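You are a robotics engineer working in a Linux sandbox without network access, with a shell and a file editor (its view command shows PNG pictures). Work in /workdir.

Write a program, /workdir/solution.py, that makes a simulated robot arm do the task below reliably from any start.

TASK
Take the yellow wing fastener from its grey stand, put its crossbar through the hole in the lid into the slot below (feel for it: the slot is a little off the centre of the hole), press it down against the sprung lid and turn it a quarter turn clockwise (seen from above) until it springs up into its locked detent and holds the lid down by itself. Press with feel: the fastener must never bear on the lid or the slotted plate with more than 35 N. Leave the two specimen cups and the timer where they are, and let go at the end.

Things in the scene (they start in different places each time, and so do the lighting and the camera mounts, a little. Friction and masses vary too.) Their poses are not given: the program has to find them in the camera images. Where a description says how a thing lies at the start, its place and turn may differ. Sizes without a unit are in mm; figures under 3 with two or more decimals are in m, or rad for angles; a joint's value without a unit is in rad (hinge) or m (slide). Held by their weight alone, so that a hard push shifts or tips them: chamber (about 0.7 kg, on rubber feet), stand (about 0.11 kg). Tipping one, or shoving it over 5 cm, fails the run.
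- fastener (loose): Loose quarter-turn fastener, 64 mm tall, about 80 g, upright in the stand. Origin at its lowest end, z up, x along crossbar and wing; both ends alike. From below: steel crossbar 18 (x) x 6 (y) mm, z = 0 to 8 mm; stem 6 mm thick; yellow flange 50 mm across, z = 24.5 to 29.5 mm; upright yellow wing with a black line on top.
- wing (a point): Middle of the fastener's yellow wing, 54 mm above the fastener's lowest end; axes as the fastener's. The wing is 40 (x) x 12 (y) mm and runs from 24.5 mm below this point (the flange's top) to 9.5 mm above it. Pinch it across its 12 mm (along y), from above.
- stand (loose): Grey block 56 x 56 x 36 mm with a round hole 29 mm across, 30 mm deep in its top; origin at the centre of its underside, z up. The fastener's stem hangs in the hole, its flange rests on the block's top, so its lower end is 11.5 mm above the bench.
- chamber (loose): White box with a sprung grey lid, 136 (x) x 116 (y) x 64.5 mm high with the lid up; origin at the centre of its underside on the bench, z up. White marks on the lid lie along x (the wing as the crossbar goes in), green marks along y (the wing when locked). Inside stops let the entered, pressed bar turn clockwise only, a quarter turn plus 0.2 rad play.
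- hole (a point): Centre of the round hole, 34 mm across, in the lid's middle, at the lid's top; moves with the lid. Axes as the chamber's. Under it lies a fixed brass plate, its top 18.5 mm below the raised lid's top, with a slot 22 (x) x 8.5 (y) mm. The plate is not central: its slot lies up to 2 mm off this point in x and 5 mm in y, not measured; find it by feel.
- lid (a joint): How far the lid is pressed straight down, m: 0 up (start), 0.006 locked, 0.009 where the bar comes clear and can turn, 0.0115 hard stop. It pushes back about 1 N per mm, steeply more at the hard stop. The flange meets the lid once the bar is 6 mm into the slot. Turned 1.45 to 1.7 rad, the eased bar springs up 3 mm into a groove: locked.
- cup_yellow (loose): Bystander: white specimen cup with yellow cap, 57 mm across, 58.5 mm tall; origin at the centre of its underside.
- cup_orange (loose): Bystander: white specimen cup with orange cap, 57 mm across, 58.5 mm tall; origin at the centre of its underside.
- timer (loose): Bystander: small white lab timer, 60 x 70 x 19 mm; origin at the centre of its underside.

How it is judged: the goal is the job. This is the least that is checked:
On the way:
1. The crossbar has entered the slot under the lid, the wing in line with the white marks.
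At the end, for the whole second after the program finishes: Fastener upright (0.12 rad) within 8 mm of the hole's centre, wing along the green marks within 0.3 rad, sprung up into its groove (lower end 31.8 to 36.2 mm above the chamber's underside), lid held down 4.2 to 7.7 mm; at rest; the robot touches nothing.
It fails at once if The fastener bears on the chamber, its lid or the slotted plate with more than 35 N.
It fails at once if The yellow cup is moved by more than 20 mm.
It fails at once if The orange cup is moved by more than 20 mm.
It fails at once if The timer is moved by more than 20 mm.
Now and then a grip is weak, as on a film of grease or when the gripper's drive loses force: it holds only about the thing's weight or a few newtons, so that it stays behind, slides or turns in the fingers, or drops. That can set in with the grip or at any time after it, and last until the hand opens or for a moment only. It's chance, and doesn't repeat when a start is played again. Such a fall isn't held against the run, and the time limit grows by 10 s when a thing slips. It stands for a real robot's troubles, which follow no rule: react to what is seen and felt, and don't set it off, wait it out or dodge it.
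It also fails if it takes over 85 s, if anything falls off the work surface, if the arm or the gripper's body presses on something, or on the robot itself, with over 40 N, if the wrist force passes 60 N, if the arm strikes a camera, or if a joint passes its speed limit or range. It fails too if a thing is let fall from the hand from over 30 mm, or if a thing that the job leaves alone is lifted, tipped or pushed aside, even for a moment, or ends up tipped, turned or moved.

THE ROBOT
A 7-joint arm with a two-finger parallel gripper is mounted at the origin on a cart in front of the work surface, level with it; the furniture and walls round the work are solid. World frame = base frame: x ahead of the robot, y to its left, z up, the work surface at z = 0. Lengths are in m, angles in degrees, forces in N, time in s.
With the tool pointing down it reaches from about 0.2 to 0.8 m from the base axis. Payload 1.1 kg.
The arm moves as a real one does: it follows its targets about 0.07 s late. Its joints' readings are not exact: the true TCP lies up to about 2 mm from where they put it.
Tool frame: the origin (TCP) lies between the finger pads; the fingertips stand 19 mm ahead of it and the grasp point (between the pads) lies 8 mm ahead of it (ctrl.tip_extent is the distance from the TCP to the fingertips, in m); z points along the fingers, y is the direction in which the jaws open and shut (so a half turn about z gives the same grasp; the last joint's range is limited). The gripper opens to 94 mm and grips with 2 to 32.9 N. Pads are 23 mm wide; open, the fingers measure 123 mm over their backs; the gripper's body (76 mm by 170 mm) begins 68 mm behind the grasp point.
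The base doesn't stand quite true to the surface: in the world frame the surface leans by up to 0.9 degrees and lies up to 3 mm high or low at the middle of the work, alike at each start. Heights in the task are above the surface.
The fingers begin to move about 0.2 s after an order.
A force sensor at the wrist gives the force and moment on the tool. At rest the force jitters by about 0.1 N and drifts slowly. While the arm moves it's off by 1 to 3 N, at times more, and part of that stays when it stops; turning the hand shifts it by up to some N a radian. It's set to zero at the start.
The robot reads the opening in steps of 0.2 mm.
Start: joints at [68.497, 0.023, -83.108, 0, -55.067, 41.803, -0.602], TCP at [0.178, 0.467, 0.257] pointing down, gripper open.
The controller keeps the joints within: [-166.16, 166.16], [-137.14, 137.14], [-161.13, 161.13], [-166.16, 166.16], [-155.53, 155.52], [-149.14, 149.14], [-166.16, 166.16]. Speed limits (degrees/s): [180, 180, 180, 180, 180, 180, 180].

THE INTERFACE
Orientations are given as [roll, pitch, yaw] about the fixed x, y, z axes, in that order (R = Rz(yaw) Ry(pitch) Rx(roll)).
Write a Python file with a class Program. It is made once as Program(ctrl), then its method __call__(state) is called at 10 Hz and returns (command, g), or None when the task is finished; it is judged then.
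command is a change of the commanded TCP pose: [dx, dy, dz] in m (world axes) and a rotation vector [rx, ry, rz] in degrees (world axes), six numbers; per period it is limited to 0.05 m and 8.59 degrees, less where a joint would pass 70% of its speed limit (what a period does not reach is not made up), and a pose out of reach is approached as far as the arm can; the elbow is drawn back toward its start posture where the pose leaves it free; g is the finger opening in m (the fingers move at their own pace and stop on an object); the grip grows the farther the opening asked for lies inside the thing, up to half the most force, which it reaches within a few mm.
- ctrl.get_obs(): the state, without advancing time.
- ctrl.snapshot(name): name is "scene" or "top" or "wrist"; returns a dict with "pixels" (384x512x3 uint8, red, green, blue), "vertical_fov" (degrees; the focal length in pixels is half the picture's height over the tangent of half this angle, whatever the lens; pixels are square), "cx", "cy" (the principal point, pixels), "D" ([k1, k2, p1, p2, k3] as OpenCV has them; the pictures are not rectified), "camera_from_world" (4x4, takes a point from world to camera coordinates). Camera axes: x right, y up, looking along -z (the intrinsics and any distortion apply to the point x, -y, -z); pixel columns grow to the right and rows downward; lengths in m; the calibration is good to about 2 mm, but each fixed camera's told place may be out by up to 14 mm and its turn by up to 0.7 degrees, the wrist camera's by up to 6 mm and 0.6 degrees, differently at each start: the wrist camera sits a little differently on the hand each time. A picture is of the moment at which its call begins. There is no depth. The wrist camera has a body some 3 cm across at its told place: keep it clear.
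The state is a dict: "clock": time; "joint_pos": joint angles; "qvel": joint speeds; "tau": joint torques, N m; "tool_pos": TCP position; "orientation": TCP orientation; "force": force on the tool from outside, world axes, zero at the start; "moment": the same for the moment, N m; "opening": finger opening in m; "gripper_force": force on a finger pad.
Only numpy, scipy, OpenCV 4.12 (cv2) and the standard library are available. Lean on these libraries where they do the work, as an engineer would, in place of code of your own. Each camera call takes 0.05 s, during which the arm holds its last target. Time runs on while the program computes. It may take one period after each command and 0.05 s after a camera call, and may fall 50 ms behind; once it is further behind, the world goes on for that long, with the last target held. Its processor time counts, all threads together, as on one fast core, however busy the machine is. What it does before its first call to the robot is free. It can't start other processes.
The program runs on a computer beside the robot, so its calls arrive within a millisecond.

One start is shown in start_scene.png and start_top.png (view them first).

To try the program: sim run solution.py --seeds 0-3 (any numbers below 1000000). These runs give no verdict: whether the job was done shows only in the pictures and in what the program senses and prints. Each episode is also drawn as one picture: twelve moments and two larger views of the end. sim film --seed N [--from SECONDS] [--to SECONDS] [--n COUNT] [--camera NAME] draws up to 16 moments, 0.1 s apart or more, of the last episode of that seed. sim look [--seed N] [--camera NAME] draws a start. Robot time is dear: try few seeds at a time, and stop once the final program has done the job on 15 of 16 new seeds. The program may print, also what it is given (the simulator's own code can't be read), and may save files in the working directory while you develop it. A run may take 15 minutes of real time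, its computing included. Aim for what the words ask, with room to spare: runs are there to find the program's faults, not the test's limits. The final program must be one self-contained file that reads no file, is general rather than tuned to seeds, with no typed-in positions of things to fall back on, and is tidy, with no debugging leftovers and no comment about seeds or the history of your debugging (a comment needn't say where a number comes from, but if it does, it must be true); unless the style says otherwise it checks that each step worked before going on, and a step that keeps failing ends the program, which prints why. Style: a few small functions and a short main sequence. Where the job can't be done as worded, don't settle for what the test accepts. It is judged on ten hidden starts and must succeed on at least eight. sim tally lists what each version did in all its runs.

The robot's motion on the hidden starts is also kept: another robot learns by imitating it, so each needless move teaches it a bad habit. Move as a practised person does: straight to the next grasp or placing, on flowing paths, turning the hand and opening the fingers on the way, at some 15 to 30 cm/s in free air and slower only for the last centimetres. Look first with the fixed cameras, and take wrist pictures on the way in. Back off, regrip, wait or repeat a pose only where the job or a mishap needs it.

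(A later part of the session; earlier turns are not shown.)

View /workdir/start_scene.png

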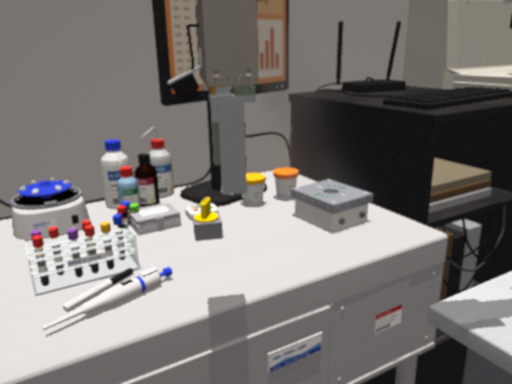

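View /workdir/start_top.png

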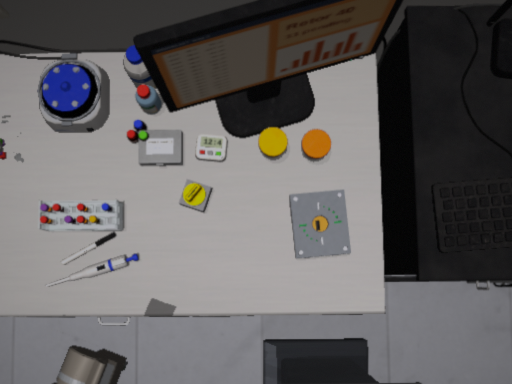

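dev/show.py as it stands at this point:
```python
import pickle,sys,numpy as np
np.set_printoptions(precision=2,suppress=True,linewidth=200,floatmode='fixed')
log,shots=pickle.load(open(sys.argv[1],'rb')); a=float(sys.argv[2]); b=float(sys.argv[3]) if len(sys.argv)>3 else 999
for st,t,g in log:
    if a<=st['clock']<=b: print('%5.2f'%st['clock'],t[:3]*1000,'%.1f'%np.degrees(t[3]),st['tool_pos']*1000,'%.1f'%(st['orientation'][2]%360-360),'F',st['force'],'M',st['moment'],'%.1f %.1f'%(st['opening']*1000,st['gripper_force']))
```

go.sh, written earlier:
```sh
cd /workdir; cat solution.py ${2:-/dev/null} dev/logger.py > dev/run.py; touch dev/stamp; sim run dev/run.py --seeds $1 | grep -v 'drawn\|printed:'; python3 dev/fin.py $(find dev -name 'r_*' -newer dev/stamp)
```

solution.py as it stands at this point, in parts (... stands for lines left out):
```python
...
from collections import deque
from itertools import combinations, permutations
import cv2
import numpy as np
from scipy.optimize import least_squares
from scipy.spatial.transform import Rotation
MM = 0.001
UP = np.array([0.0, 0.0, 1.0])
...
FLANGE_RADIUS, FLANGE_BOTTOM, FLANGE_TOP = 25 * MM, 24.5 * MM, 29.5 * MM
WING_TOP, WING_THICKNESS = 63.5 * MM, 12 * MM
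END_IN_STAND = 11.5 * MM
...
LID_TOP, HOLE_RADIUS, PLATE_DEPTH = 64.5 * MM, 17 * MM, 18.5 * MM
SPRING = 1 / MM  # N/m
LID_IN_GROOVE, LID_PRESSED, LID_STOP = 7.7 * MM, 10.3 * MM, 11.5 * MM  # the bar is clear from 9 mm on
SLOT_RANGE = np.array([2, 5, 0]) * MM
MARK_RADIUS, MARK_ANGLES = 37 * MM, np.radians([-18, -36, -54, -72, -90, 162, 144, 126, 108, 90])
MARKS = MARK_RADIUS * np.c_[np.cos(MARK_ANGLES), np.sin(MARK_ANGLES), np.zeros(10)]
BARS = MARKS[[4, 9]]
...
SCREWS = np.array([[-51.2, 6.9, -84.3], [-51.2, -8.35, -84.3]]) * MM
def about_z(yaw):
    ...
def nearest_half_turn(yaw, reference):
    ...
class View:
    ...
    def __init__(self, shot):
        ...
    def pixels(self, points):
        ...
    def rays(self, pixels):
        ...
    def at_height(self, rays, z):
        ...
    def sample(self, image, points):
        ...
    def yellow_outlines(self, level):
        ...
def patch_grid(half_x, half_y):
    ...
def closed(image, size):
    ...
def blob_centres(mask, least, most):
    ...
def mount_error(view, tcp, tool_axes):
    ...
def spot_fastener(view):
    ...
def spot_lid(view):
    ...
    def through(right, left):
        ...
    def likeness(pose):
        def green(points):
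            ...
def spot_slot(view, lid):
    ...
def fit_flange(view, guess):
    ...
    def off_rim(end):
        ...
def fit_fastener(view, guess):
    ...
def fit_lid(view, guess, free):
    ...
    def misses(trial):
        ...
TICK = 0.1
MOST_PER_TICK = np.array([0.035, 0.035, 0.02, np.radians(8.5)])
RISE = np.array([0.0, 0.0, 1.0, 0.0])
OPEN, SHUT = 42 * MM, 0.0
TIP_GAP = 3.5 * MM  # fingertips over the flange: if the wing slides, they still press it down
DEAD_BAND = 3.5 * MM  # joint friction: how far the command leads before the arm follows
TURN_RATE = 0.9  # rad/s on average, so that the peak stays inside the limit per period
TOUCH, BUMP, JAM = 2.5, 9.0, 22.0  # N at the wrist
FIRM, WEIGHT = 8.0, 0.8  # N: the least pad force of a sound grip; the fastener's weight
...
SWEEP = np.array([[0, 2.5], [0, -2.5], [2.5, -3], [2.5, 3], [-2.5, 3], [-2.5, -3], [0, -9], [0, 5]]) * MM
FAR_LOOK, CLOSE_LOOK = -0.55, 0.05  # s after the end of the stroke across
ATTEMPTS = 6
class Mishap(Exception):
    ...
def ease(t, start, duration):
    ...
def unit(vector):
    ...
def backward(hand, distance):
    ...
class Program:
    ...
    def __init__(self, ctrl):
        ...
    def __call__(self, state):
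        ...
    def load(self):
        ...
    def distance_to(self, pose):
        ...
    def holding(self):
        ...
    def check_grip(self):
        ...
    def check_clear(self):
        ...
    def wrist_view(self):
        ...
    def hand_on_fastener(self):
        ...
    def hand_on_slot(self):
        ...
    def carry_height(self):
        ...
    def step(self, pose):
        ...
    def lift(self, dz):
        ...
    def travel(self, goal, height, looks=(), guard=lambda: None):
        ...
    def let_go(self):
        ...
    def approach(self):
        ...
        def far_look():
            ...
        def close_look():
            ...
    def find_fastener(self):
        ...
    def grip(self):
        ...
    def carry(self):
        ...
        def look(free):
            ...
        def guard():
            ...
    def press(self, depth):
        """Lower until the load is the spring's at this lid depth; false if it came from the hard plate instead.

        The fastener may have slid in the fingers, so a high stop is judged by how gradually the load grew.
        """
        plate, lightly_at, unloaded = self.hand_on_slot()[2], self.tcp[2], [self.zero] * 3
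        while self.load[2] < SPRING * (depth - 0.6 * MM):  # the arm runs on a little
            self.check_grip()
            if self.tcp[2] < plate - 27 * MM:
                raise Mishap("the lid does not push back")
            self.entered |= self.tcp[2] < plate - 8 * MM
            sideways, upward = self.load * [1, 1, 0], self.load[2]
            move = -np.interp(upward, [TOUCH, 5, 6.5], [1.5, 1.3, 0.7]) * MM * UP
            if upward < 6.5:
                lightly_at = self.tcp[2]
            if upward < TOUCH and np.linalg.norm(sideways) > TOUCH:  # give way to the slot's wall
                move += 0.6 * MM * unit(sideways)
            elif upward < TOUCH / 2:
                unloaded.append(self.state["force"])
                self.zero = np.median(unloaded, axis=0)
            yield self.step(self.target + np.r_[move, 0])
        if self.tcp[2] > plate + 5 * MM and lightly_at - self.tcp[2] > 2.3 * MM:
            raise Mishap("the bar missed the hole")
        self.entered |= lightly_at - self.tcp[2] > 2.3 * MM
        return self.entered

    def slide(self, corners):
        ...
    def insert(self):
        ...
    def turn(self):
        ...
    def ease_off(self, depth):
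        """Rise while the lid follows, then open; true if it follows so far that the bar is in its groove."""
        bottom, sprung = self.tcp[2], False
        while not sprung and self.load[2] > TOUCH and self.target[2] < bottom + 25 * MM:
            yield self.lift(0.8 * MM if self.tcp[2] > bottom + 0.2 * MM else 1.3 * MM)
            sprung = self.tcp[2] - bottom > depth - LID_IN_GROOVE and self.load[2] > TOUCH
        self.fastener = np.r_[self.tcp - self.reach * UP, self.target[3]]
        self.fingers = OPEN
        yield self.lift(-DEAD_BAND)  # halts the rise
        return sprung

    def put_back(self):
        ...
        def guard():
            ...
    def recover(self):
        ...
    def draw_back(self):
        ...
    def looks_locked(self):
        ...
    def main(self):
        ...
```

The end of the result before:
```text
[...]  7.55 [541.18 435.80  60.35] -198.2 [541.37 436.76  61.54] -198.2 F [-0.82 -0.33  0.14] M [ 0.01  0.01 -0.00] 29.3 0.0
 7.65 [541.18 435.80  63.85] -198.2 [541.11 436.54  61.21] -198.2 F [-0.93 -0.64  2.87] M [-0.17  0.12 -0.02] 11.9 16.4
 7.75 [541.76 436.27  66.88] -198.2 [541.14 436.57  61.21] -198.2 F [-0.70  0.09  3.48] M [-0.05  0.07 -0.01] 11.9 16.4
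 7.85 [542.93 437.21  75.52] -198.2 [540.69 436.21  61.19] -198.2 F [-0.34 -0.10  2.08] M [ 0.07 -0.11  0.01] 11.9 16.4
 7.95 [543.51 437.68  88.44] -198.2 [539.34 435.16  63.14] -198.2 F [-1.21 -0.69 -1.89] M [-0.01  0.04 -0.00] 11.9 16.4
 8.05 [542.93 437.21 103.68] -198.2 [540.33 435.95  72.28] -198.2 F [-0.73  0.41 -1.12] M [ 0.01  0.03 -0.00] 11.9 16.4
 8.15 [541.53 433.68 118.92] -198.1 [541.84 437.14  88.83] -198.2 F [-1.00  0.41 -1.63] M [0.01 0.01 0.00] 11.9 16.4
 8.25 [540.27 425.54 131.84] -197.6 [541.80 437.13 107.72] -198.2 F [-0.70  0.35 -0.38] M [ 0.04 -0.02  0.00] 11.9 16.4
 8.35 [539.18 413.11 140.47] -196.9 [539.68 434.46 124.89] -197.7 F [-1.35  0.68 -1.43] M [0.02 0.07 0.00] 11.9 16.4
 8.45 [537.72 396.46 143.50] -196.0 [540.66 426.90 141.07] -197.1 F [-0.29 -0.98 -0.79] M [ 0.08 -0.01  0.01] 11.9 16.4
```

```bash
cd /workdir && python3 dev/show.py dev/r_87268.pkl 8.6 20 | cut -c1-150; cat dev/fin.py; sim tally | tail -4
```

```text
 8.65 [489.57  80.89 108.06] -180.2 [489.17  81.49 108.92] -180.2 F [ 0.06 -0.03 -1.15] M [ 0.01  0.01 -0.00] 11.9 16.4
 8.75 [489.57  80.89 106.56] -180.2 [489.52  81.56 108.80] -180.2 F [ 0.35 -0.25 -0.70] M [0.00 0.01 0.02] 11.9 16.4
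 8.85 [489.57  80.89 105.06] -180.2 [489.89  81.61 108.82] -180.2 F [ 0.55 -0.08 -0.92] M [0.01 0.04 0.02] 11.9 16.4
 8.95 [489.57  80.89 103.56] -180.2 [490.13  81.64 107.40] -180.2 F [ 0.17 -0.90 -1.50] M [0.02 0.02 0.01] 11.9 16.4
 9.05 [489.57  80.89 102.06] -180.2 [489.70  81.57 105.36] -180.2 F [-0.40 -0.34 -1.09] M [ 0.03  0.02 -0.01] 11.9 16.4
 9.15 [489.57  80.89 100.56] -180.2 [489.72  81.27 103.73] -180.2 F [-0.17 -0.66 -1.36] M [ 0.06  0.02 -0.01] 11.9 16.4
 9.25 [489.57  80.89  99.06] -180.2 [489.80  80.93 102.23] -180.2 F [ 0.80 -0.55 -1.26] M [0.04 0.03 0.02] 11.9 16.4
 9.35 [489.57  80.89  97.56] -180.2 [489.83  80.93 100.76] -180.2 F [ 0.52 -0.40 -1.28] M [0.02 0.02 0.04] 11.9 16.4
 9.45 [489.57  80.89  96.06] -180.2 [489.83  80.93  99.28] -180.2 F [ 0.10 -0.52 -0.79] M [0.01 0.02 0.00] 11.9 16.4
 9.55 [489.57  80.89  94.74] -180.2 [489.90  80.92  97.99] -180.2 F [-0.73 -0.06  3.73] M [0.00 0.17 0.01] 11.9 16.4
 9.65 [489.57  80.89  93.24] -180.2 [490.26  81.07  97.46] -180.2 F [ 0.92  1.71 -0.78] M [0.48 0.00 0.02] 11.9 16.4
 9.75 [489.64  81.49  91.74] -180.2 [490.57  81.18  95.24] -180.2 F [ 0.55  3.06 -0.69] M [ 0.90 -0.01 -0.00] 11.9 16.4
 9.85 [489.64  82.09  90.24] -180.2 [490.28  81.18  93.43] -180.2 F [ 0.10  3.77 -0.14] M [ 1.07  0.01 -0.02] 11.9 16.5
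 9.95 [489.57  82.69  88.74] -180.2 [490.28  81.19  91.97] -180.2 F [-0.33  4.20  1.36] M [ 1.11  0.05 -0.01] 11.9 16.5
10.05 [489.57  82.69  87.30] -180.2 [490.35  81.20  90.75] -180.3 F [-0.22  4.27  2.11] M [ 1.08  0.12 -0.01] 11.9 16.4
10.15 [489.57  82.69  85.97] -180.2 [490.40  81.22  89.51] -180.4 F [-0.47  4.28  3.59] M [ 1.06  0.19 -0.02] 11.9 16.4
10.25 [489.57  82.69  84.64] -180.2 [490.43  81.21  88.35] -180.4 F [-0.66  4.42  3.63] M [ 1.06  0.26 -0.01] 11.9 16.4
10.35 [489.57  82.69  83.82] -180.2 [490.49  81.22  87.28] -180.4 F [-1.40  4.58  5.17] M [ 1.00  0.31 -0.03] 11.9 16.4
10.45 [489.57  82.69  83.12] -180.2 [490.52  81.22  86.34] -180.4 F [-1.04  4.53  6.14] M [ 0.96  0.35 -0.04] 11.9 16.4
10.55 [489.57  82.69  82.42] -180.2 [490.57  81.22  85.74] -180.4 F [-1.54  4.48  6.81] M [ 0.93  0.38 -0.03] 11.9 16.4
10.65 [489.57  82.69  81.72] -180.2 [490.60  81.22  85.20] -180.4 F [-1.50  4.45  7.36] M [ 0.89  0.41 -0.04] 11.9 16.4
10.75 [489.57  82.69  81.02] -180.2 [490.66  81.22  84.63] -180.4 F [-1.75  4.32  8.02] M [ 0.86  0.43 -0.06] 11.9 16.4
10.85 [489.57  82.69  81.02] -180.8 [490.71  81.23  84.08] -180.4 F [-1.70  4.05  8.68] M [ 0.84  0.46 -0.04] 11.9 16.4
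10.95 [489.57  82.69  81.53] -182.5 [490.87  81.23  83.69] -180.6 F [-1.34  3.54  8.56] M [0.71 0.41 0.00] 11.9 16.4
11.05 [489.57  82.69  82.77] -185.4 [491.11  81.20  83.68] -181.7 F [-0.35  1.23  7.36] M [0.38 0.21 0.04] 11.9 16.4
11.15 [489.57  82.69  84.00] -189.3 [491.27  81.16  83.68] -183.8 F [0.48 0.59 5.67] M [ 0.11 -0.02  0.04] 11.9 16.4
11.25 [489.57  82.69  84.52] -194.1 [491.32  81.15  83.70] -187.0 F [1.67 0.62 6.44] M [-0.01 -0.18  0.06] 11.9 16.4
11.35 [489.57  82.69  84.52] -199.7 [491.31  81.13  83.67] -191.3 F [ 1.61 -0.21  3.77] M [-0.09 -0.20  0.05] 11.9 16.4
11.45 [489.57  82.69  84.52] -206.0 [491.28  81.12  83.65] -196.4 F [ 1.51 -0.46  4.59] M [-0.13 -0.21  0.08] 11.9 16.4
11.55 [489.57  82.69  84.52] -212.8 [491.28  81.10  83.63] -202.2 F [ 0.59 -1.03  3.10] M [-0.20 -0.19  0.08] 11.9 16.4
11.65 [489.57  82.69  84.52] -219.9 [491.23  81.09  83.60] -208.7 F [ 0.68 -1.14  2.49] M [-0.24 -0.19  0.08] 11.9 16.4
11.75 [489.57  82.69  84.52] -227.2 [491.25  81.08  83.60] -215.6 F [ 2.07 -0.30  2.07] M [-0.24 -0.21  0.09] 11.9 16.4
11.85 [489.57  82.69  84.52] -234.4 [491.25  81.09  83.58] -222.8 F [ 2.24 -1.94  2.70] M [-0.21 -0.21  0.10] 11.9 16.4
11.95 [489.57  82.69  84.52] -241.3 [491.23  81.08  83.59] -230.0 F [ 1.96 -1.68  1.13] M [-0.21 -0.20  0.12] 11.9 16.4
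12.05 [489.57  82.69  84.52] -247.9 [491.27  81.09  83.62] -237.1 F [ 1.35 -1.28  3.61] M [-0.21 -0.22  0.08] 11.9 16.4
12.15 [489.57  82.69  84.52] -253.8 [491.33  81.11  83.65] -243.9 F [1.91 0.04 2.91] M [-0.13 -0.30  0.11] 11.9 16.4
12.25 [489.57  82.69  84.52] -259.0 [491.33  81.10  83.67] -250.2 F [1.93 0.18 4.43] M [-0.17 -0.28  0.06] 11.9 16.4
12.35 [489.57  82.69  84.52] -263.4 [491.32  81.10  83.66] -255.9 F [ 2.98 -1.24  4.80] M [-0.17 -0.24  0.12] 11.9 16.4
12.45 [489.57  82.69  84.52] -266.7 [491.32  81.11  83.68] -260.7 F [ 2.40 -1.19  4.83] M [-0.20 -0.23  0.10] 11.9 16.4
12.55 [489.57  82.69  84.52] -269.0 [491.33  81.10  83.68] -264.7 F [ 1.63 -1.07  4.91] M [-0.20 -0.25  0.10] 11.9 16.4
12.65 [489.57  82.69  84.52] -270.1 [491.19  81.09  83.71] -267.6 F [ 0.66 -1.40  5.26] M [-0.16 -0.07  0.12] 11.9 16.4
12.75 [489.57  82.69  84.52] -270.2 [490.97  81.07  83.72] -269.4 F [ 0.73 -1.66  8.18] M [-0.17  0.08  0.11] 11.9 16.4
12.85 [489.57  82.69  85.82] -270.2 [490.92  81.06  83.71] -270.2 F [ 0.16 -1.36  8.15] M [-0.15  0.11  0.11] 11.9 16.4
12.95 [489.57  82.69  87.12] -270.2 [490.87  81.06  83.71] -270.3 F [ 1.01 -1.23  7.59] M [-0.13 -0.02  0.10] 11.9 16.4
13.05 [489.57  82.69  88.42] -270.2 [490.81  81.05  83.76] -270.3 F [ 2.07 -0.69  7.69] M [-0.10 -0.26  0.09] 11.9 16.4
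13.15 [489.57  82.69  89.72] -270.2 [490.53  81.02  83.77] -270.3 F [ 2.41 -0.25  7.50] M [ 0.03 -0.34  0.06] 11.9 16.4
13.25 [489.57  82.69  91.02] -270.2 [490.05  80.94  83.77] -270.3 F [ 2.41 -0.37  7.53] M [ 0.04 -0.33  0.07] 11.9 16.4
13.35 [489.57  82.69  91.82] -270.2 [489.66  80.89  84.06] -270.3 F [ 2.26 -0.29  7.26] M [ 0.03 -0.34  0.05] 11.9 16.4
13.45 [489.57  82.69  92.62] -270.2 [489.59  80.87  85.00] -270.3 F [ 1.17 -0.40  6.62] M [ 0.00 -0.18  0.05] 11.9 16.4
13.55 [489.57  82.69  93.42] -270.2 [489.58  80.88  85.67] -270.3 F [ 2.04 -0.69  5.51] M [ 0.03 -0.27  0.06] 11.9 16.4
13.65 [489.57  82.69  94.22] -270.2 [489.56  80.88  86.22] -270.3 F [ 2.26 -0.76  2.48] M [ 0.05 -0.39  0.08] 11.9 16.4
13.75 [489.57  82.69  90.72] -270.2 [488.10  80.63  86.56] -270.4 F [ 2.72 -0.67 -6.10] M [-0.08 -0.57  0.08] 11.9 16.4
13.85 [489.57  82.69  90.72] -270.2 [486.02  80.33  86.91] -270.4 F [ 0.63 -0.89 -6.56] M [-0.06 -0.18  0.10] 11.9 16.4
13.95 [489.57  82.69  90.72] -270.2 [485.99  80.43  86.89] -270.4 F [ 1.15 -2.03 -7.36] M [-0.29 -0.26  0.10] 11.9 16.4
14.05 [490.31  82.81  93.22] -270.2 [487.77  81.57  89.62] -270.3 F [ 0.44 -1.02  0.77] M [ 0.05 -0.01  0.06] 24.6 0.0
14.15 [491.79  83.06 100.36] -270.2 [489.66  82.50  92.30] -270.2 F [-0.24 -0.71  0.99] M [0.04 0.01 0.04] 39.2 0.0
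14.25 [492.53  83.19 111.04] -270.2 [491.99  83.21  96.54] -270.2 F [ 0.20 -1.29  0.16] M [0.04 0.01 0.06] 41.6 0.0
14.35 [491.79  83.06 123.64] -270.2 [492.75  83.51 104.90] -270.2 F [ 0.59 -0.54 -1.20] M [ 0.04 -0.00  0.03] 42.0 0.0
14.45 [490.22  84.37 136.24] -270.2 [493.05  83.62 116.66] -270.2 F [ 0.37 -2.04 -0.69] M [ 0.05 -0.00  0.04] 42.0 0.0
14.55 [489.22  88.50 146.92] -270.2 [492.04  83.96 129.76] -270.2 F [ 0.58 -2.23 -0.48] M [ 0.06 -0.01  0.06] 42.0 0.0
14.65 [488.87  94.29 154.06] -270.2 [490.62  86.15 142.13] -270.2 F [-0.37 -1.59 -0.24] M [ 0.05 -0.00  0.06] 42.0 0.0
14.75 [488.52 100.04 156.56] -270.2 [489.96  90.90 151.71] -270.2 F [-0.54 -1.54  0.08] M [ 0.04 -0.01  0.04] 42.0 0.0
14.85 [488.27 104.20 156.56] -270.2 [489.65  96.94 156.97] -270.2 F [ 0.21 -1.31 -0.17] M [ 0.06 -0.00  0.05] 42.0 0.0
14.95 [488.18 105.63 156.56] -270.2 [489.06 102.34 158.76] -270.2 F [ 0.35 -0.88 -0.01] M [ 0.07 -0.01  0.05] 42.0 0.0
15.05 [488.18 105.63 156.56] -270.2 [488.46 105.64 159.07] -270.1 F [ 0.04 -0.80 -0.06] M [0.06 0.01 0.04] 42.0 0.0
15.15 [487.90 104.05 155.79] -270.2 [488.33 106.47 159.15] -270.1 F [ 0.20 -0.92  0.30] M [0.06 0.01 0.06] 42.0 0.0
15.30 [487.14  99.74 153.69] -270.2 [488.33 106.48 159.15] -270.1 F [ 0.20 -1.06  0.25] M [0.04 0.01 0.05] 42.0 0.0
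15.40 [486.09  93.86 150.83] -270.3 [488.40 106.33 159.16] -269.9 F [-0.31 -0.30  0.75] M [0.07 0.06 0.04] 42.0 0.0
15.50 [485.04  87.97 146.50] -270.3 [488.78 102.37 156.57] -269.8 F [ 0.74 -0.72  0.44] M [ 0.07 -0.02  0.04] 42.0 0.0
15.60 [484.28  83.67 140.18] -270.3 [486.35  94.99 149.88] -270.0 F [-0.17 -0.03 -0.47] M [ 0.05 -0.03  0.04] 42.0 0.0
15.70 [484.00  82.11 132.84] -270.3 [483.92  88.02 143.61] -270.2 F [ 0.68 -0.83 -0.38] M [ 0.04 -0.02  0.04] 42.0 0.0
15.80 [484.00  82.11 124.54] -270.3 [483.02  83.64 137.41] -270.3 F [-0.35 -1.74 -0.26] M [0.03 0.00 0.02] 42.0 0.0
15.90 [484.00  82.11 115.34] -270.3 [483.98  82.36 132.18] -270.4 F [ 0.12 -0.48 -0.30] M [ 0.04 -0.02  0.02] 42.0 0.0
16.00 [484.00  82.11 106.11] -270.3 [485.04  82.49 125.47] -270.4 F [ 0.97 -1.28 -0.04] M [ 0.05 -0.01  0.05] 42.0 0.0
16.10 [484.00  82.11  97.75] -270.3 [484.82  82.45 115.24] -270.4 F [-0.33 -1.20 -0.45] M [ 0.04 -0.01  0.04] 42.0 0.0
16.20 [484.00  82.11  91.07] -270.3 [484.27  82.36 104.81] -270.4 F [-0.16 -0.40 -0.60] M [ 0.05 -0.00  0.04] 42.0 0.0
16.30 [484.00  82.11  86.71] -270.3 [483.98  82.32  96.16] -270.4 F [-0.16 -0.50 -0.24] M [0.05 0.01 0.04] 42.0 0.0
16.40 [484.00  82.11  85.11] -270.3 [483.92  82.30  89.99] -270.4 F [-0.26 -1.04 -0.30] M [ 0.05 -0.00  0.05] 42.0 0.0
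16.50 [484.00  82.11  85.11] -270.3 [483.88  82.29  86.53] -270.4 F [-0.09 -1.26  0.17] M [ 0.05 -0.01  0.05] 42.0 0.0
16.60 [484.00  82.11  85.11] -270.3 [484.10  82.33  85.74] -270.4 F [-0.20 -0.90  0.14] M [0.05 0.02 0.03] 42.0 0.0
16.70 [484.00  82.11  85.11] -270.3 [484.14  82.34  85.74] -270.4 F [ 0.10 -0.78  0.12] M [0.04 0.01 0.03] 42.0 0.0
16.80 [484.00  82.11  85.11] -270.3 [484.17  82.33  85.76] -270.4 F [ 0.04 -0.80  0.01] M [0.03 0.00 0.03] 29.3 0.0
16.90 [484.00  82.11  83.61] -270.3 [484.62  82.39  85.81] -270.4 F [-1.23 -1.56  0.35] M [-0.05  0.14  0.03] 11.9 16.4
17.00 [484.00  82.11  82.11] -270.3 [484.62  82.41  85.77] -270.4 F [-0.09 -1.27  0.03] M [-0.04  0.14  0.05] 11.9 16.4
17.10 [484.00  82.11  81.33] -270.3 [484.65  82.39  85.37] -270.4 F [-1.29 -1.64  5.51] M [-0.07  0.36  0.04] 11.9 16.4
17.20 [484.00  82.11  80.63] -270.3 [484.64  82.39  84.14] -270.4 F [-1.46 -1.37  6.56] M [-0.07  0.37  0.05] 11.9 16.4
17.30 [484.00  82.11  79.93] -270.3 [484.65  82.38  83.50] -270.4 F [-1.54 -1.64  7.45] M [-0.08  0.43  0.04] 12.1 16.4
17.40 [484.00  82.11  79.23] -270.3 [484.64  82.40  82.94] -270.4 F [-1.54 -1.53  7.65] M [-0.07  0.47  0.05] 12.1 16.4
17.50 [484.00  82.11  78.53] -270.3 [484.69  82.41  82.39] -270.4 F [-1.58 -1.56  8.35] M [-0.09  0.50  0.04] 12.1 16.4
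17.60 [484.00  82.11  77.83] -270.3 [484.67  82.40  81.80] -270.4 F [-1.72 -1.76  8.94] M [-0.11  0.54  0.05] 12.1 16.5
17.70 [484.00  82.11  77.13] -270.3 [484.69  82.40  81.24] -270.4 F [-1.92 -2.18  9.71] M [-0.11  0.59  0.06] 12.1 16.5
17.80 [484.00  82.11  77.13] -270.3 [484.69  82.39  80.66] -270.4 F [-2.11 -2.04 10.16] M [-0.10  0.62  0.08] 12.1 16.5
17.90 [484.00  82.11  77.64] -270.3 [484.69  82.40  80.27] -270.4 F [-2.06 -2.18 10.48] M [-0.11  0.64  0.07] 12.1 16.5
18.00 [484.00  82.11  78.88] -270.2 [484.68  82.40  80.25] -270.3 F [-2.33 -1.99 10.63] M [-0.09  0.64  0.06] 12.1 16.5
18.10 [484.00  82.11  80.12] -270.2 [484.70  82.41  80.26] -270.3 F [-2.01 -1.87 10.43] M [-0.06  0.60  0.06] 12.1 16.5
18.20 [484.00  82.11  80.63] -270.2 [484.72  82.42  80.28] -270.3 F [-1.87 -1.61 10.34] M [-0.04  0.60  0.03] 12.1 16.5
18.30 [484.00  82.11  81.93] -270.2 [484.71  82.42  80.26] -270.2 F [-1.86 -1.68 10.43] M [-0.02  0.57  0.04] 12.1 16.5
18.40 [484.00  82.11  83.23] -270.2 [484.70  82.42  80.27] -270.2 F [-1.24 -1.26 10.19] M [0.02 0.46 0.04] 12.1 16.5
18.50 [484.00  82.11  84.53] -270.2 [484.66  82.42  80.32] -270.2 F [ 0.21 -0.99 10.24] M [0.05 0.16 0.02] 12.1 16.4
18.60 [484.00  82.11  85.83] -270.2 [484.62  82.41  80.34] -270.2 F [ 1.53 -0.71 10.07] M [ 0.11 -0.12  0.02] 11.9 16.4
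18.70 [484.00  82.11  87.13] -270.2 [484.58  82.41  80.39] -270.2 F [ 2.92 -0.43  9.68] M [ 0.14 -0.37  0.02] 11.9 16.4
18.80 [484.00  82.11  87.93] -270.2 [484.64  82.42  81.36] -270.2 F [ 1.76 -0.35  9.09] M [ 0.09 -0.17  0.02] 11.9 16.4
18.90 [484.00  82.11  88.73] -270.2 [484.64  82.42  82.28] -270.2 F [ 1.25 -0.35  8.16] M [ 0.11 -0.10  0.00] 11.9 16.4
19.00 [484.00  82.11  89.53] -270.2 [484.64  82.42  82.81] -270.2 F [ 1.56 -0.13  7.66] M [ 0.09 -0.15  0.01] 11.9 16.4
19.10 [484.00  82.11  90.33] -270.2 [484.64  82.42  83.46] -270.2 F [ 2.09 -0.21  7.17] M [ 0.11 -0.18  0.01] 11.9 16.4
19.20 [484.00  82.11  86.83] -270.2 [484.63  82.42  84.11] -270.2 F [ 1.94 -0.64  6.78] M [ 0.14 -0.25  0.03] 11.9 16.4
19.30 [484.00  82.11  86.83] -270.2 [484.62  82.42  84.31] -270.2 F [ 1.64 -0.74  6.60] M [ 0.14 -0.23  0.04] 11.9 16.4
19.40 [484.00  82.11  86.83] -270.2 [484.64  82.42  84.32] -270.2 F [ 1.65 -0.71  6.64] M [ 0.13 -0.22  0.04] 11.9 16.4
19.50 [484.74  82.23  89.39] -270.2 [484.07  82.32  83.99] -270.2 F [-0.55 -1.37 -1.13] M [0.04 0.03 0.04] 24.6 0.0
19.60 [486.22  82.49  96.68] -270.2 [483.25  82.19  83.98] -270.2 F [ 0.11 -1.06  0.24] M [ 0.05 -0.03  0.04] 39.2 0.0
19.70 [486.96  82.61 107.60] -270.2 [481.73  81.95  86.36] -270.2 F [-0.84 -0.77 -0.56] M [0.04 0.01 0.05] 41.6 0.0
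19.80 [486.22  82.49 120.47] -270.2 [484.30  82.35  96.75] -270.2 F [-0.11  0.18 -0.24] M [0.07 0.00 0.05] 42.0 0.0
19.90 [484.79  83.90 133.34] -270.2 [486.21  82.67 110.98] -270.2 F [-0.92  0.16  0.47] M [ 0.04 -0.03  0.04] 42.0 0.0
20.00 [484.17  88.33 144.26] -270.2 [486.01  82.63 125.60] -270.2 F [ 1.11 -0.15  0.16] M [ 0.05 -0.01  0.05] 42.0 0.0
import sys,pickle,os; sys.path.insert(0,'dev'); sys.path.insert(0,'.')
import numpy as np
if os.path.exists('solution.py'): from solution import *
else: from v1 import *
np.set_printoptions(precision=2,suppress=True,linewidth=160)
def ax(st): return Rotation.from_euler('xyz',st['orientation'],degrees=True).as_matrix()
S=[1e3,1e3,1e3,57.3]; ims=[]
for f in sys.argv[1:]:
    log,shots=pickle.load(open(f,'rb')); top=View(shots[0][2]); L=spot_lid(top); slot=spot_slot(top,L); F=spot_fastener(top)
    first=True
    for n,st,s in shots[1:-1]:
        if n=='wrist':
            v=View(s); v.eye=v.eye+ax(st)@mount_error(v,st['tool_pos'],ax(st))
            if first and (q:=fit_flange(v,F)) is not None: L[:2]+=q[:2]-F[:2]; first=False
            if np.linalg.norm(st['tool_pos'][:2]-L[:2])<.13 and abs(st['opening']-.012)<.003:
                l=fit_lid(v,L,4 if np.linalg.norm(st["tool_pos"][:2]-L[:2])>.04 else 2); L=L if l is None else l
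    n,st,s=shots[-1]; v=View(s); v.eye=v.eye+ax(st)@mount_error(v,st['tool_pos'],ax(st))
    l=fit_lid(v,L-[0,0,.006,0],4); f2=fit_fastener(v,L-[0,0,.0305,np.pi/2])
    print(f,'slot',slot[:2]*1e3,'lid moved',None if l is None else (l-L)*S,'fastener vs slot',None if f2 is None else np.r_[((f2-L)[:3]@about_z(L[3])-slot)*1e3+[0,0,64.5],(f2-L)[3]*57.3])
    c=top.pixels(F[:3]+.03*UP)[0].astype(int); cr=lambda s:cv2.resize(s['pixels'][c[1]-24:c[1]+24,c[0]-24:c[0]+24,::-1],(192,192),interpolation=cv2.INTER_CUBIC)
    ims.append(np.hstack([cr(shots[0][2]),cr(shots[-3][2]),cv2.resize(s['pixels'][:,:,::-1],(256,192))]))
ims+=[ims[0]*0]*(len(ims)%2)
cv2.imwrite('dev/m.png',np.vstack([np.hstack(ims[i:i+2]) for i in range(0,len(ims),2)]))
version 17, dev/run.py: 8 runs, on seeds 200-207; peak wrist force 19 N, highest fall 7 mm, largest shift of a thing to be left alone 44 mm
version 18, dev/run.py: 13 runs, on seeds 206,300,315,342,358,400-407; peak wrist force 12 N, highest fall 0 mm, largest shift of a thing to be left alone 3 mm
version 19, dev/run.py: 3 runs, on seeds 400,403,406; peak wrist force 11 N, highest fall 0 mm, largest shift of a thing to be left alone 0 mm
The program as it stands hasn't run.
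```

```bash
cd /workdir && python3 - <<'E'
s=open('solution.py').read()
def rep(a,b):
    global s
    assert s.count(a)==1,a
    s=s.replace(a,b)
rep('''        plate, lightly_at, unloaded = self.hand_on_slot()[2], self.tcp[2], [self.zero] * 3
        while self.load[2] < SPRING * (depth - 0.6 * MM):  # the arm runs on a little
''','''        def wall_friction():
            return 0.4 * np.clip(np.linalg.norm(self.load[:2]) - TOUCH, 0, 5)

        plate, lightly_at, unloaded = self.hand_on_slot()[2], self.tcp[2], [self.zero] * 3
        while self.load[2] - wall_friction() < SPRING * (depth - 0.6 * MM):  # the arm runs on a little
''')
rep('''        yield self.lift(-DEAD_BAND)  # halts the rise
''','''        yield self.lift(-DEAD_BAND if sprung else self.tcp[2] - self.target[2])  # halts the rise
''')
open('solution.py','w').write(s)
E
bash dev/go.sh 406 dev/inj3.py; python3 dev/show.py dev/r_87268.pkl 10.4 14.6 | cut -c1-150
```

```text
seed 406: ran (16.65 s)
  peaks (forces smoothed over 0.04 s; joint_speed as a share of its limit): {'wrist_N': 9.7, 'joint_speed': 0.41}
    At 3.6 s: the grip is weak.
    Locked.
    /workdir/dev/r_87268.pkl
1 run
dev/r_87268.pkl slot [2.   4.29] lid moved [-2.3   1.07 -6.16  0.05] fastener vs slot [ -2.06   2.29  32.96 -89.16]
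10.45 [489.87  83.27  82.85] -180.2 [490.60  82.64  85.73] -180.3 F [ 0.09 -1.65  5.63] M [-0.35  0.14 -0.00] 11.9 16.4
10.55 [489.87  83.27  82.15] -180.2 [490.61  82.68  84.89] -180.3 F [-0.41 -1.81  6.59] M [-0.39  0.18  0.01] 11.9 16.4
10.65 [489.87  83.27  81.45] -180.2 [490.60  82.69  84.35] -180.3 F [-0.47 -1.85  7.16] M [-0.42  0.22 -0.00] 11.9 16.4
10.75 [489.87  83.27  80.75] -180.2 [490.60  82.68  83.78] -180.3 F [-0.81 -1.91  7.83] M [-0.42  0.25 -0.02] 11.9 16.4
10.85 [489.87  83.27  80.05] -180.2 [490.60  82.69  83.21] -180.3 F [-0.86 -2.11  8.54] M [-0.42  0.29 -0.01] 11.9 16.4
10.95 [489.87  83.27  80.05] -180.8 [490.60  82.69  82.64] -180.3 F [-1.06 -2.07  9.12] M [-0.43  0.34  0.01] 11.9 16.4
11.05 [489.87  83.27  80.56] -182.5 [490.65  82.73  82.24] -180.5 F [-1.05 -2.13  9.35] M [-0.33  0.33  0.04] 11.9 16.4
11.15 [489.87  83.27  81.80] -185.4 [490.86  82.87  82.27] -181.5 F [-0.66 -1.24  8.53] M [-0.24  0.21  0.04] 11.9 16.4
11.25 [489.87  83.27  83.04] -189.3 [491.05  82.95  82.32] -183.7 F [ 0.48 -0.62  9.74] M [-0.23  0.05  0.06] 11.9 16.4
11.35 [489.87  83.27  83.55] -194.1 [491.08  82.97  82.33] -186.9 F [ 0.65 -0.78  8.10] M [-0.21 -0.01  0.04] 11.9 16.4
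11.45 [489.87  83.27  83.55] -199.7 [491.07  82.97  82.32] -191.1 F [ 0.61 -0.87  9.55] M [-0.22 -0.03  0.07] 11.9 16.4
11.55 [489.87  83.27  83.55] -206.0 [491.11  82.97  82.34] -196.3 F [-0.04 -1.09  9.15] M [-0.24 -0.06  0.08] 11.9 16.4
11.65 [489.87  83.27  83.55] -212.8 [491.11  82.97  82.33] -202.1 F [ 0.23 -1.07  9.38] M [-0.25 -0.10  0.08] 11.9 16.5
11.75 [489.87  83.27  83.55] -219.9 [491.14  82.96  82.34] -208.6 F [ 1.59 -0.28  9.32] M [-0.26 -0.12  0.08] 11.9 16.5
11.85 [489.87  83.27  83.55] -227.2 [491.14  82.97  82.34] -215.5 F [ 1.76 -1.95 10.16] M [-0.25 -0.12  0.09] 11.9 16.5
11.95 [489.87  83.27  83.55] -234.4 [491.13  82.97  82.35] -222.7 F [ 1.60 -1.67  8.64] M [-0.25 -0.13  0.11] 11.9 16.4
12.05 [489.87  83.27  83.55] -241.4 [491.15  82.97  82.36] -229.9 F [ 0.97 -1.32 10.60] M [-0.27 -0.15  0.08] 11.9 16.4
12.15 [489.87  83.27  83.55] -247.9 [491.15  82.96  82.36] -237.0 F [ 1.01 -0.51  9.27] M [-0.30 -0.12  0.10] 11.9 16.4
12.25 [489.87  83.27  83.55] -253.9 [491.13  82.94  82.36] -243.8 F [ 1.03 -0.66 10.26] M [-0.40 -0.08  0.06] 11.9 16.4
12.35 [489.87  83.27  83.55] -259.1 [491.10  82.92  82.34] -250.1 F [ 2.09 -2.37 10.04] M [-0.46 -0.04  0.12] 11.9 16.4
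12.45 [489.87  83.27  83.55] -263.4 [491.09  82.92  82.34] -255.7 F [ 1.54 -2.55  9.51] M [-0.53 -0.02  0.10] 11.9 16.4
12.55 [489.87  83.27  83.55] -266.7 [491.08  82.90  82.32] -260.6 F [ 0.80 -2.53  9.16] M [-0.56 -0.05  0.11] 11.9 16.4
12.65 [489.87  83.27  83.55] -269.0 [491.10  82.89  82.35] -264.6 F [ 0.41 -3.32  8.54] M [-0.58 -0.01  0.12] 11.9 16.4
12.75 [489.87  83.27  83.55] -270.1 [491.05  82.89  82.33] -267.5 F [ 1.27 -3.75  9.94] M [-0.61  0.02  0.11] 11.9 16.4
12.85 [489.87  83.27  83.55] -270.2 [490.94  82.88  82.33] -269.3 F [ 0.59 -3.20  9.77] M [-0.57  0.01  0.10] 11.9 16.4
12.95 [489.87  83.27  84.85] -270.2 [490.89  82.88  82.32] -270.1 F [ 0.71 -3.10  9.45] M [-0.56  0.04  0.10] 11.9 16.4
13.05 [489.87  83.27  86.15] -270.2 [490.87  82.88  82.35] -270.2 F [ 1.40 -2.57  9.13] M [-0.55 -0.10  0.11] 11.9 16.4
13.15 [489.87  83.27  87.45] -270.2 [490.82  82.86  82.37] -270.2 F [ 2.57 -2.55  8.63] M [-0.50 -0.37  0.08] 11.9 16.4
13.25 [489.87  83.27  88.75] -270.2 [490.54  82.84  82.38] -270.2 F [ 3.00 -1.92  9.04] M [-0.34 -0.43  0.05] 11.9 16.4
13.35 [489.87  83.27  90.05] -270.2 [490.05  82.79  82.37] -270.2 F [ 2.69 -1.22  9.04] M [-0.22 -0.42  0.04] 11.9 16.4
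13.45 [489.87  83.27  90.85] -270.2 [489.72  82.75  82.91] -270.2 F [ 1.92 -0.92  8.30] M [-0.17 -0.31  0.05] 11.9 16.4
13.55 [489.87  83.27  91.65] -270.2 [489.74  82.76  83.94] -270.2 F [ 1.80 -1.45  7.08] M [-0.18 -0.19  0.05] 11.9 16.4
13.65 [489.87  83.27  92.45] -270.2 [489.75  82.76  84.48] -270.2 F [ 1.75 -1.74  6.40] M [-0.16 -0.27  0.07] 11.9 16.4
13.75 [489.87  83.27  88.95] -270.2 [489.73  82.76  85.12] -270.2 F [ 1.91 -1.57  5.85] M [-0.16 -0.31  0.07] 11.9 16.4
13.85 [489.87  83.27  88.95] -270.2 [489.70  82.75  85.32] -270.2 F [ 1.85 -1.70  6.17] M [-0.17 -0.28  0.08] 11.9 16.4
13.95 [489.87  83.27  88.95] -270.2 [489.70  82.77  85.31] -270.2 F [ 1.95 -1.62  6.19] M [-0.17 -0.28  0.08] 11.9 16.4
14.05 [490.61  83.39  91.47] -270.2 [489.18  82.71  85.03] -270.2 F [-0.10 -1.08 -0.43] M [0.04 0.03 0.05] 24.6 0.0
14.15 [492.09  83.65  98.64] -270.2 [488.41  82.60  84.98] -270.2 F [ 0.11 -0.85  0.69] M [ 0.04 -0.01  0.05] 39.2 0.0
14.25 [492.83  83.77 109.37] -270.2 [487.63  82.45  88.21] -270.2 F [-0.20 -1.40 -0.10] M [0.04 0.04 0.06] 41.6 0.0
14.35 [492.09  83.65 122.03] -270.2 [490.47  82.98  98.91] -270.2 F [ 0.72 -0.70 -1.27] M [ 0.03 -0.02  0.03] 42.0 0.0
14.45 [490.60  85.02 134.69] -270.2 [492.19  83.80 112.90] -270.2 F [ 0.44 -2.08 -0.62] M [ 0.05 -0.01  0.04] 42.0 0.0
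14.55 [489.86  89.35 145.43] -270.2 [491.79  84.37 127.16] -270.2 F [ 0.60 -2.27 -0.43] M [ 0.06 -0.01  0.06] 42.0 0.0
```

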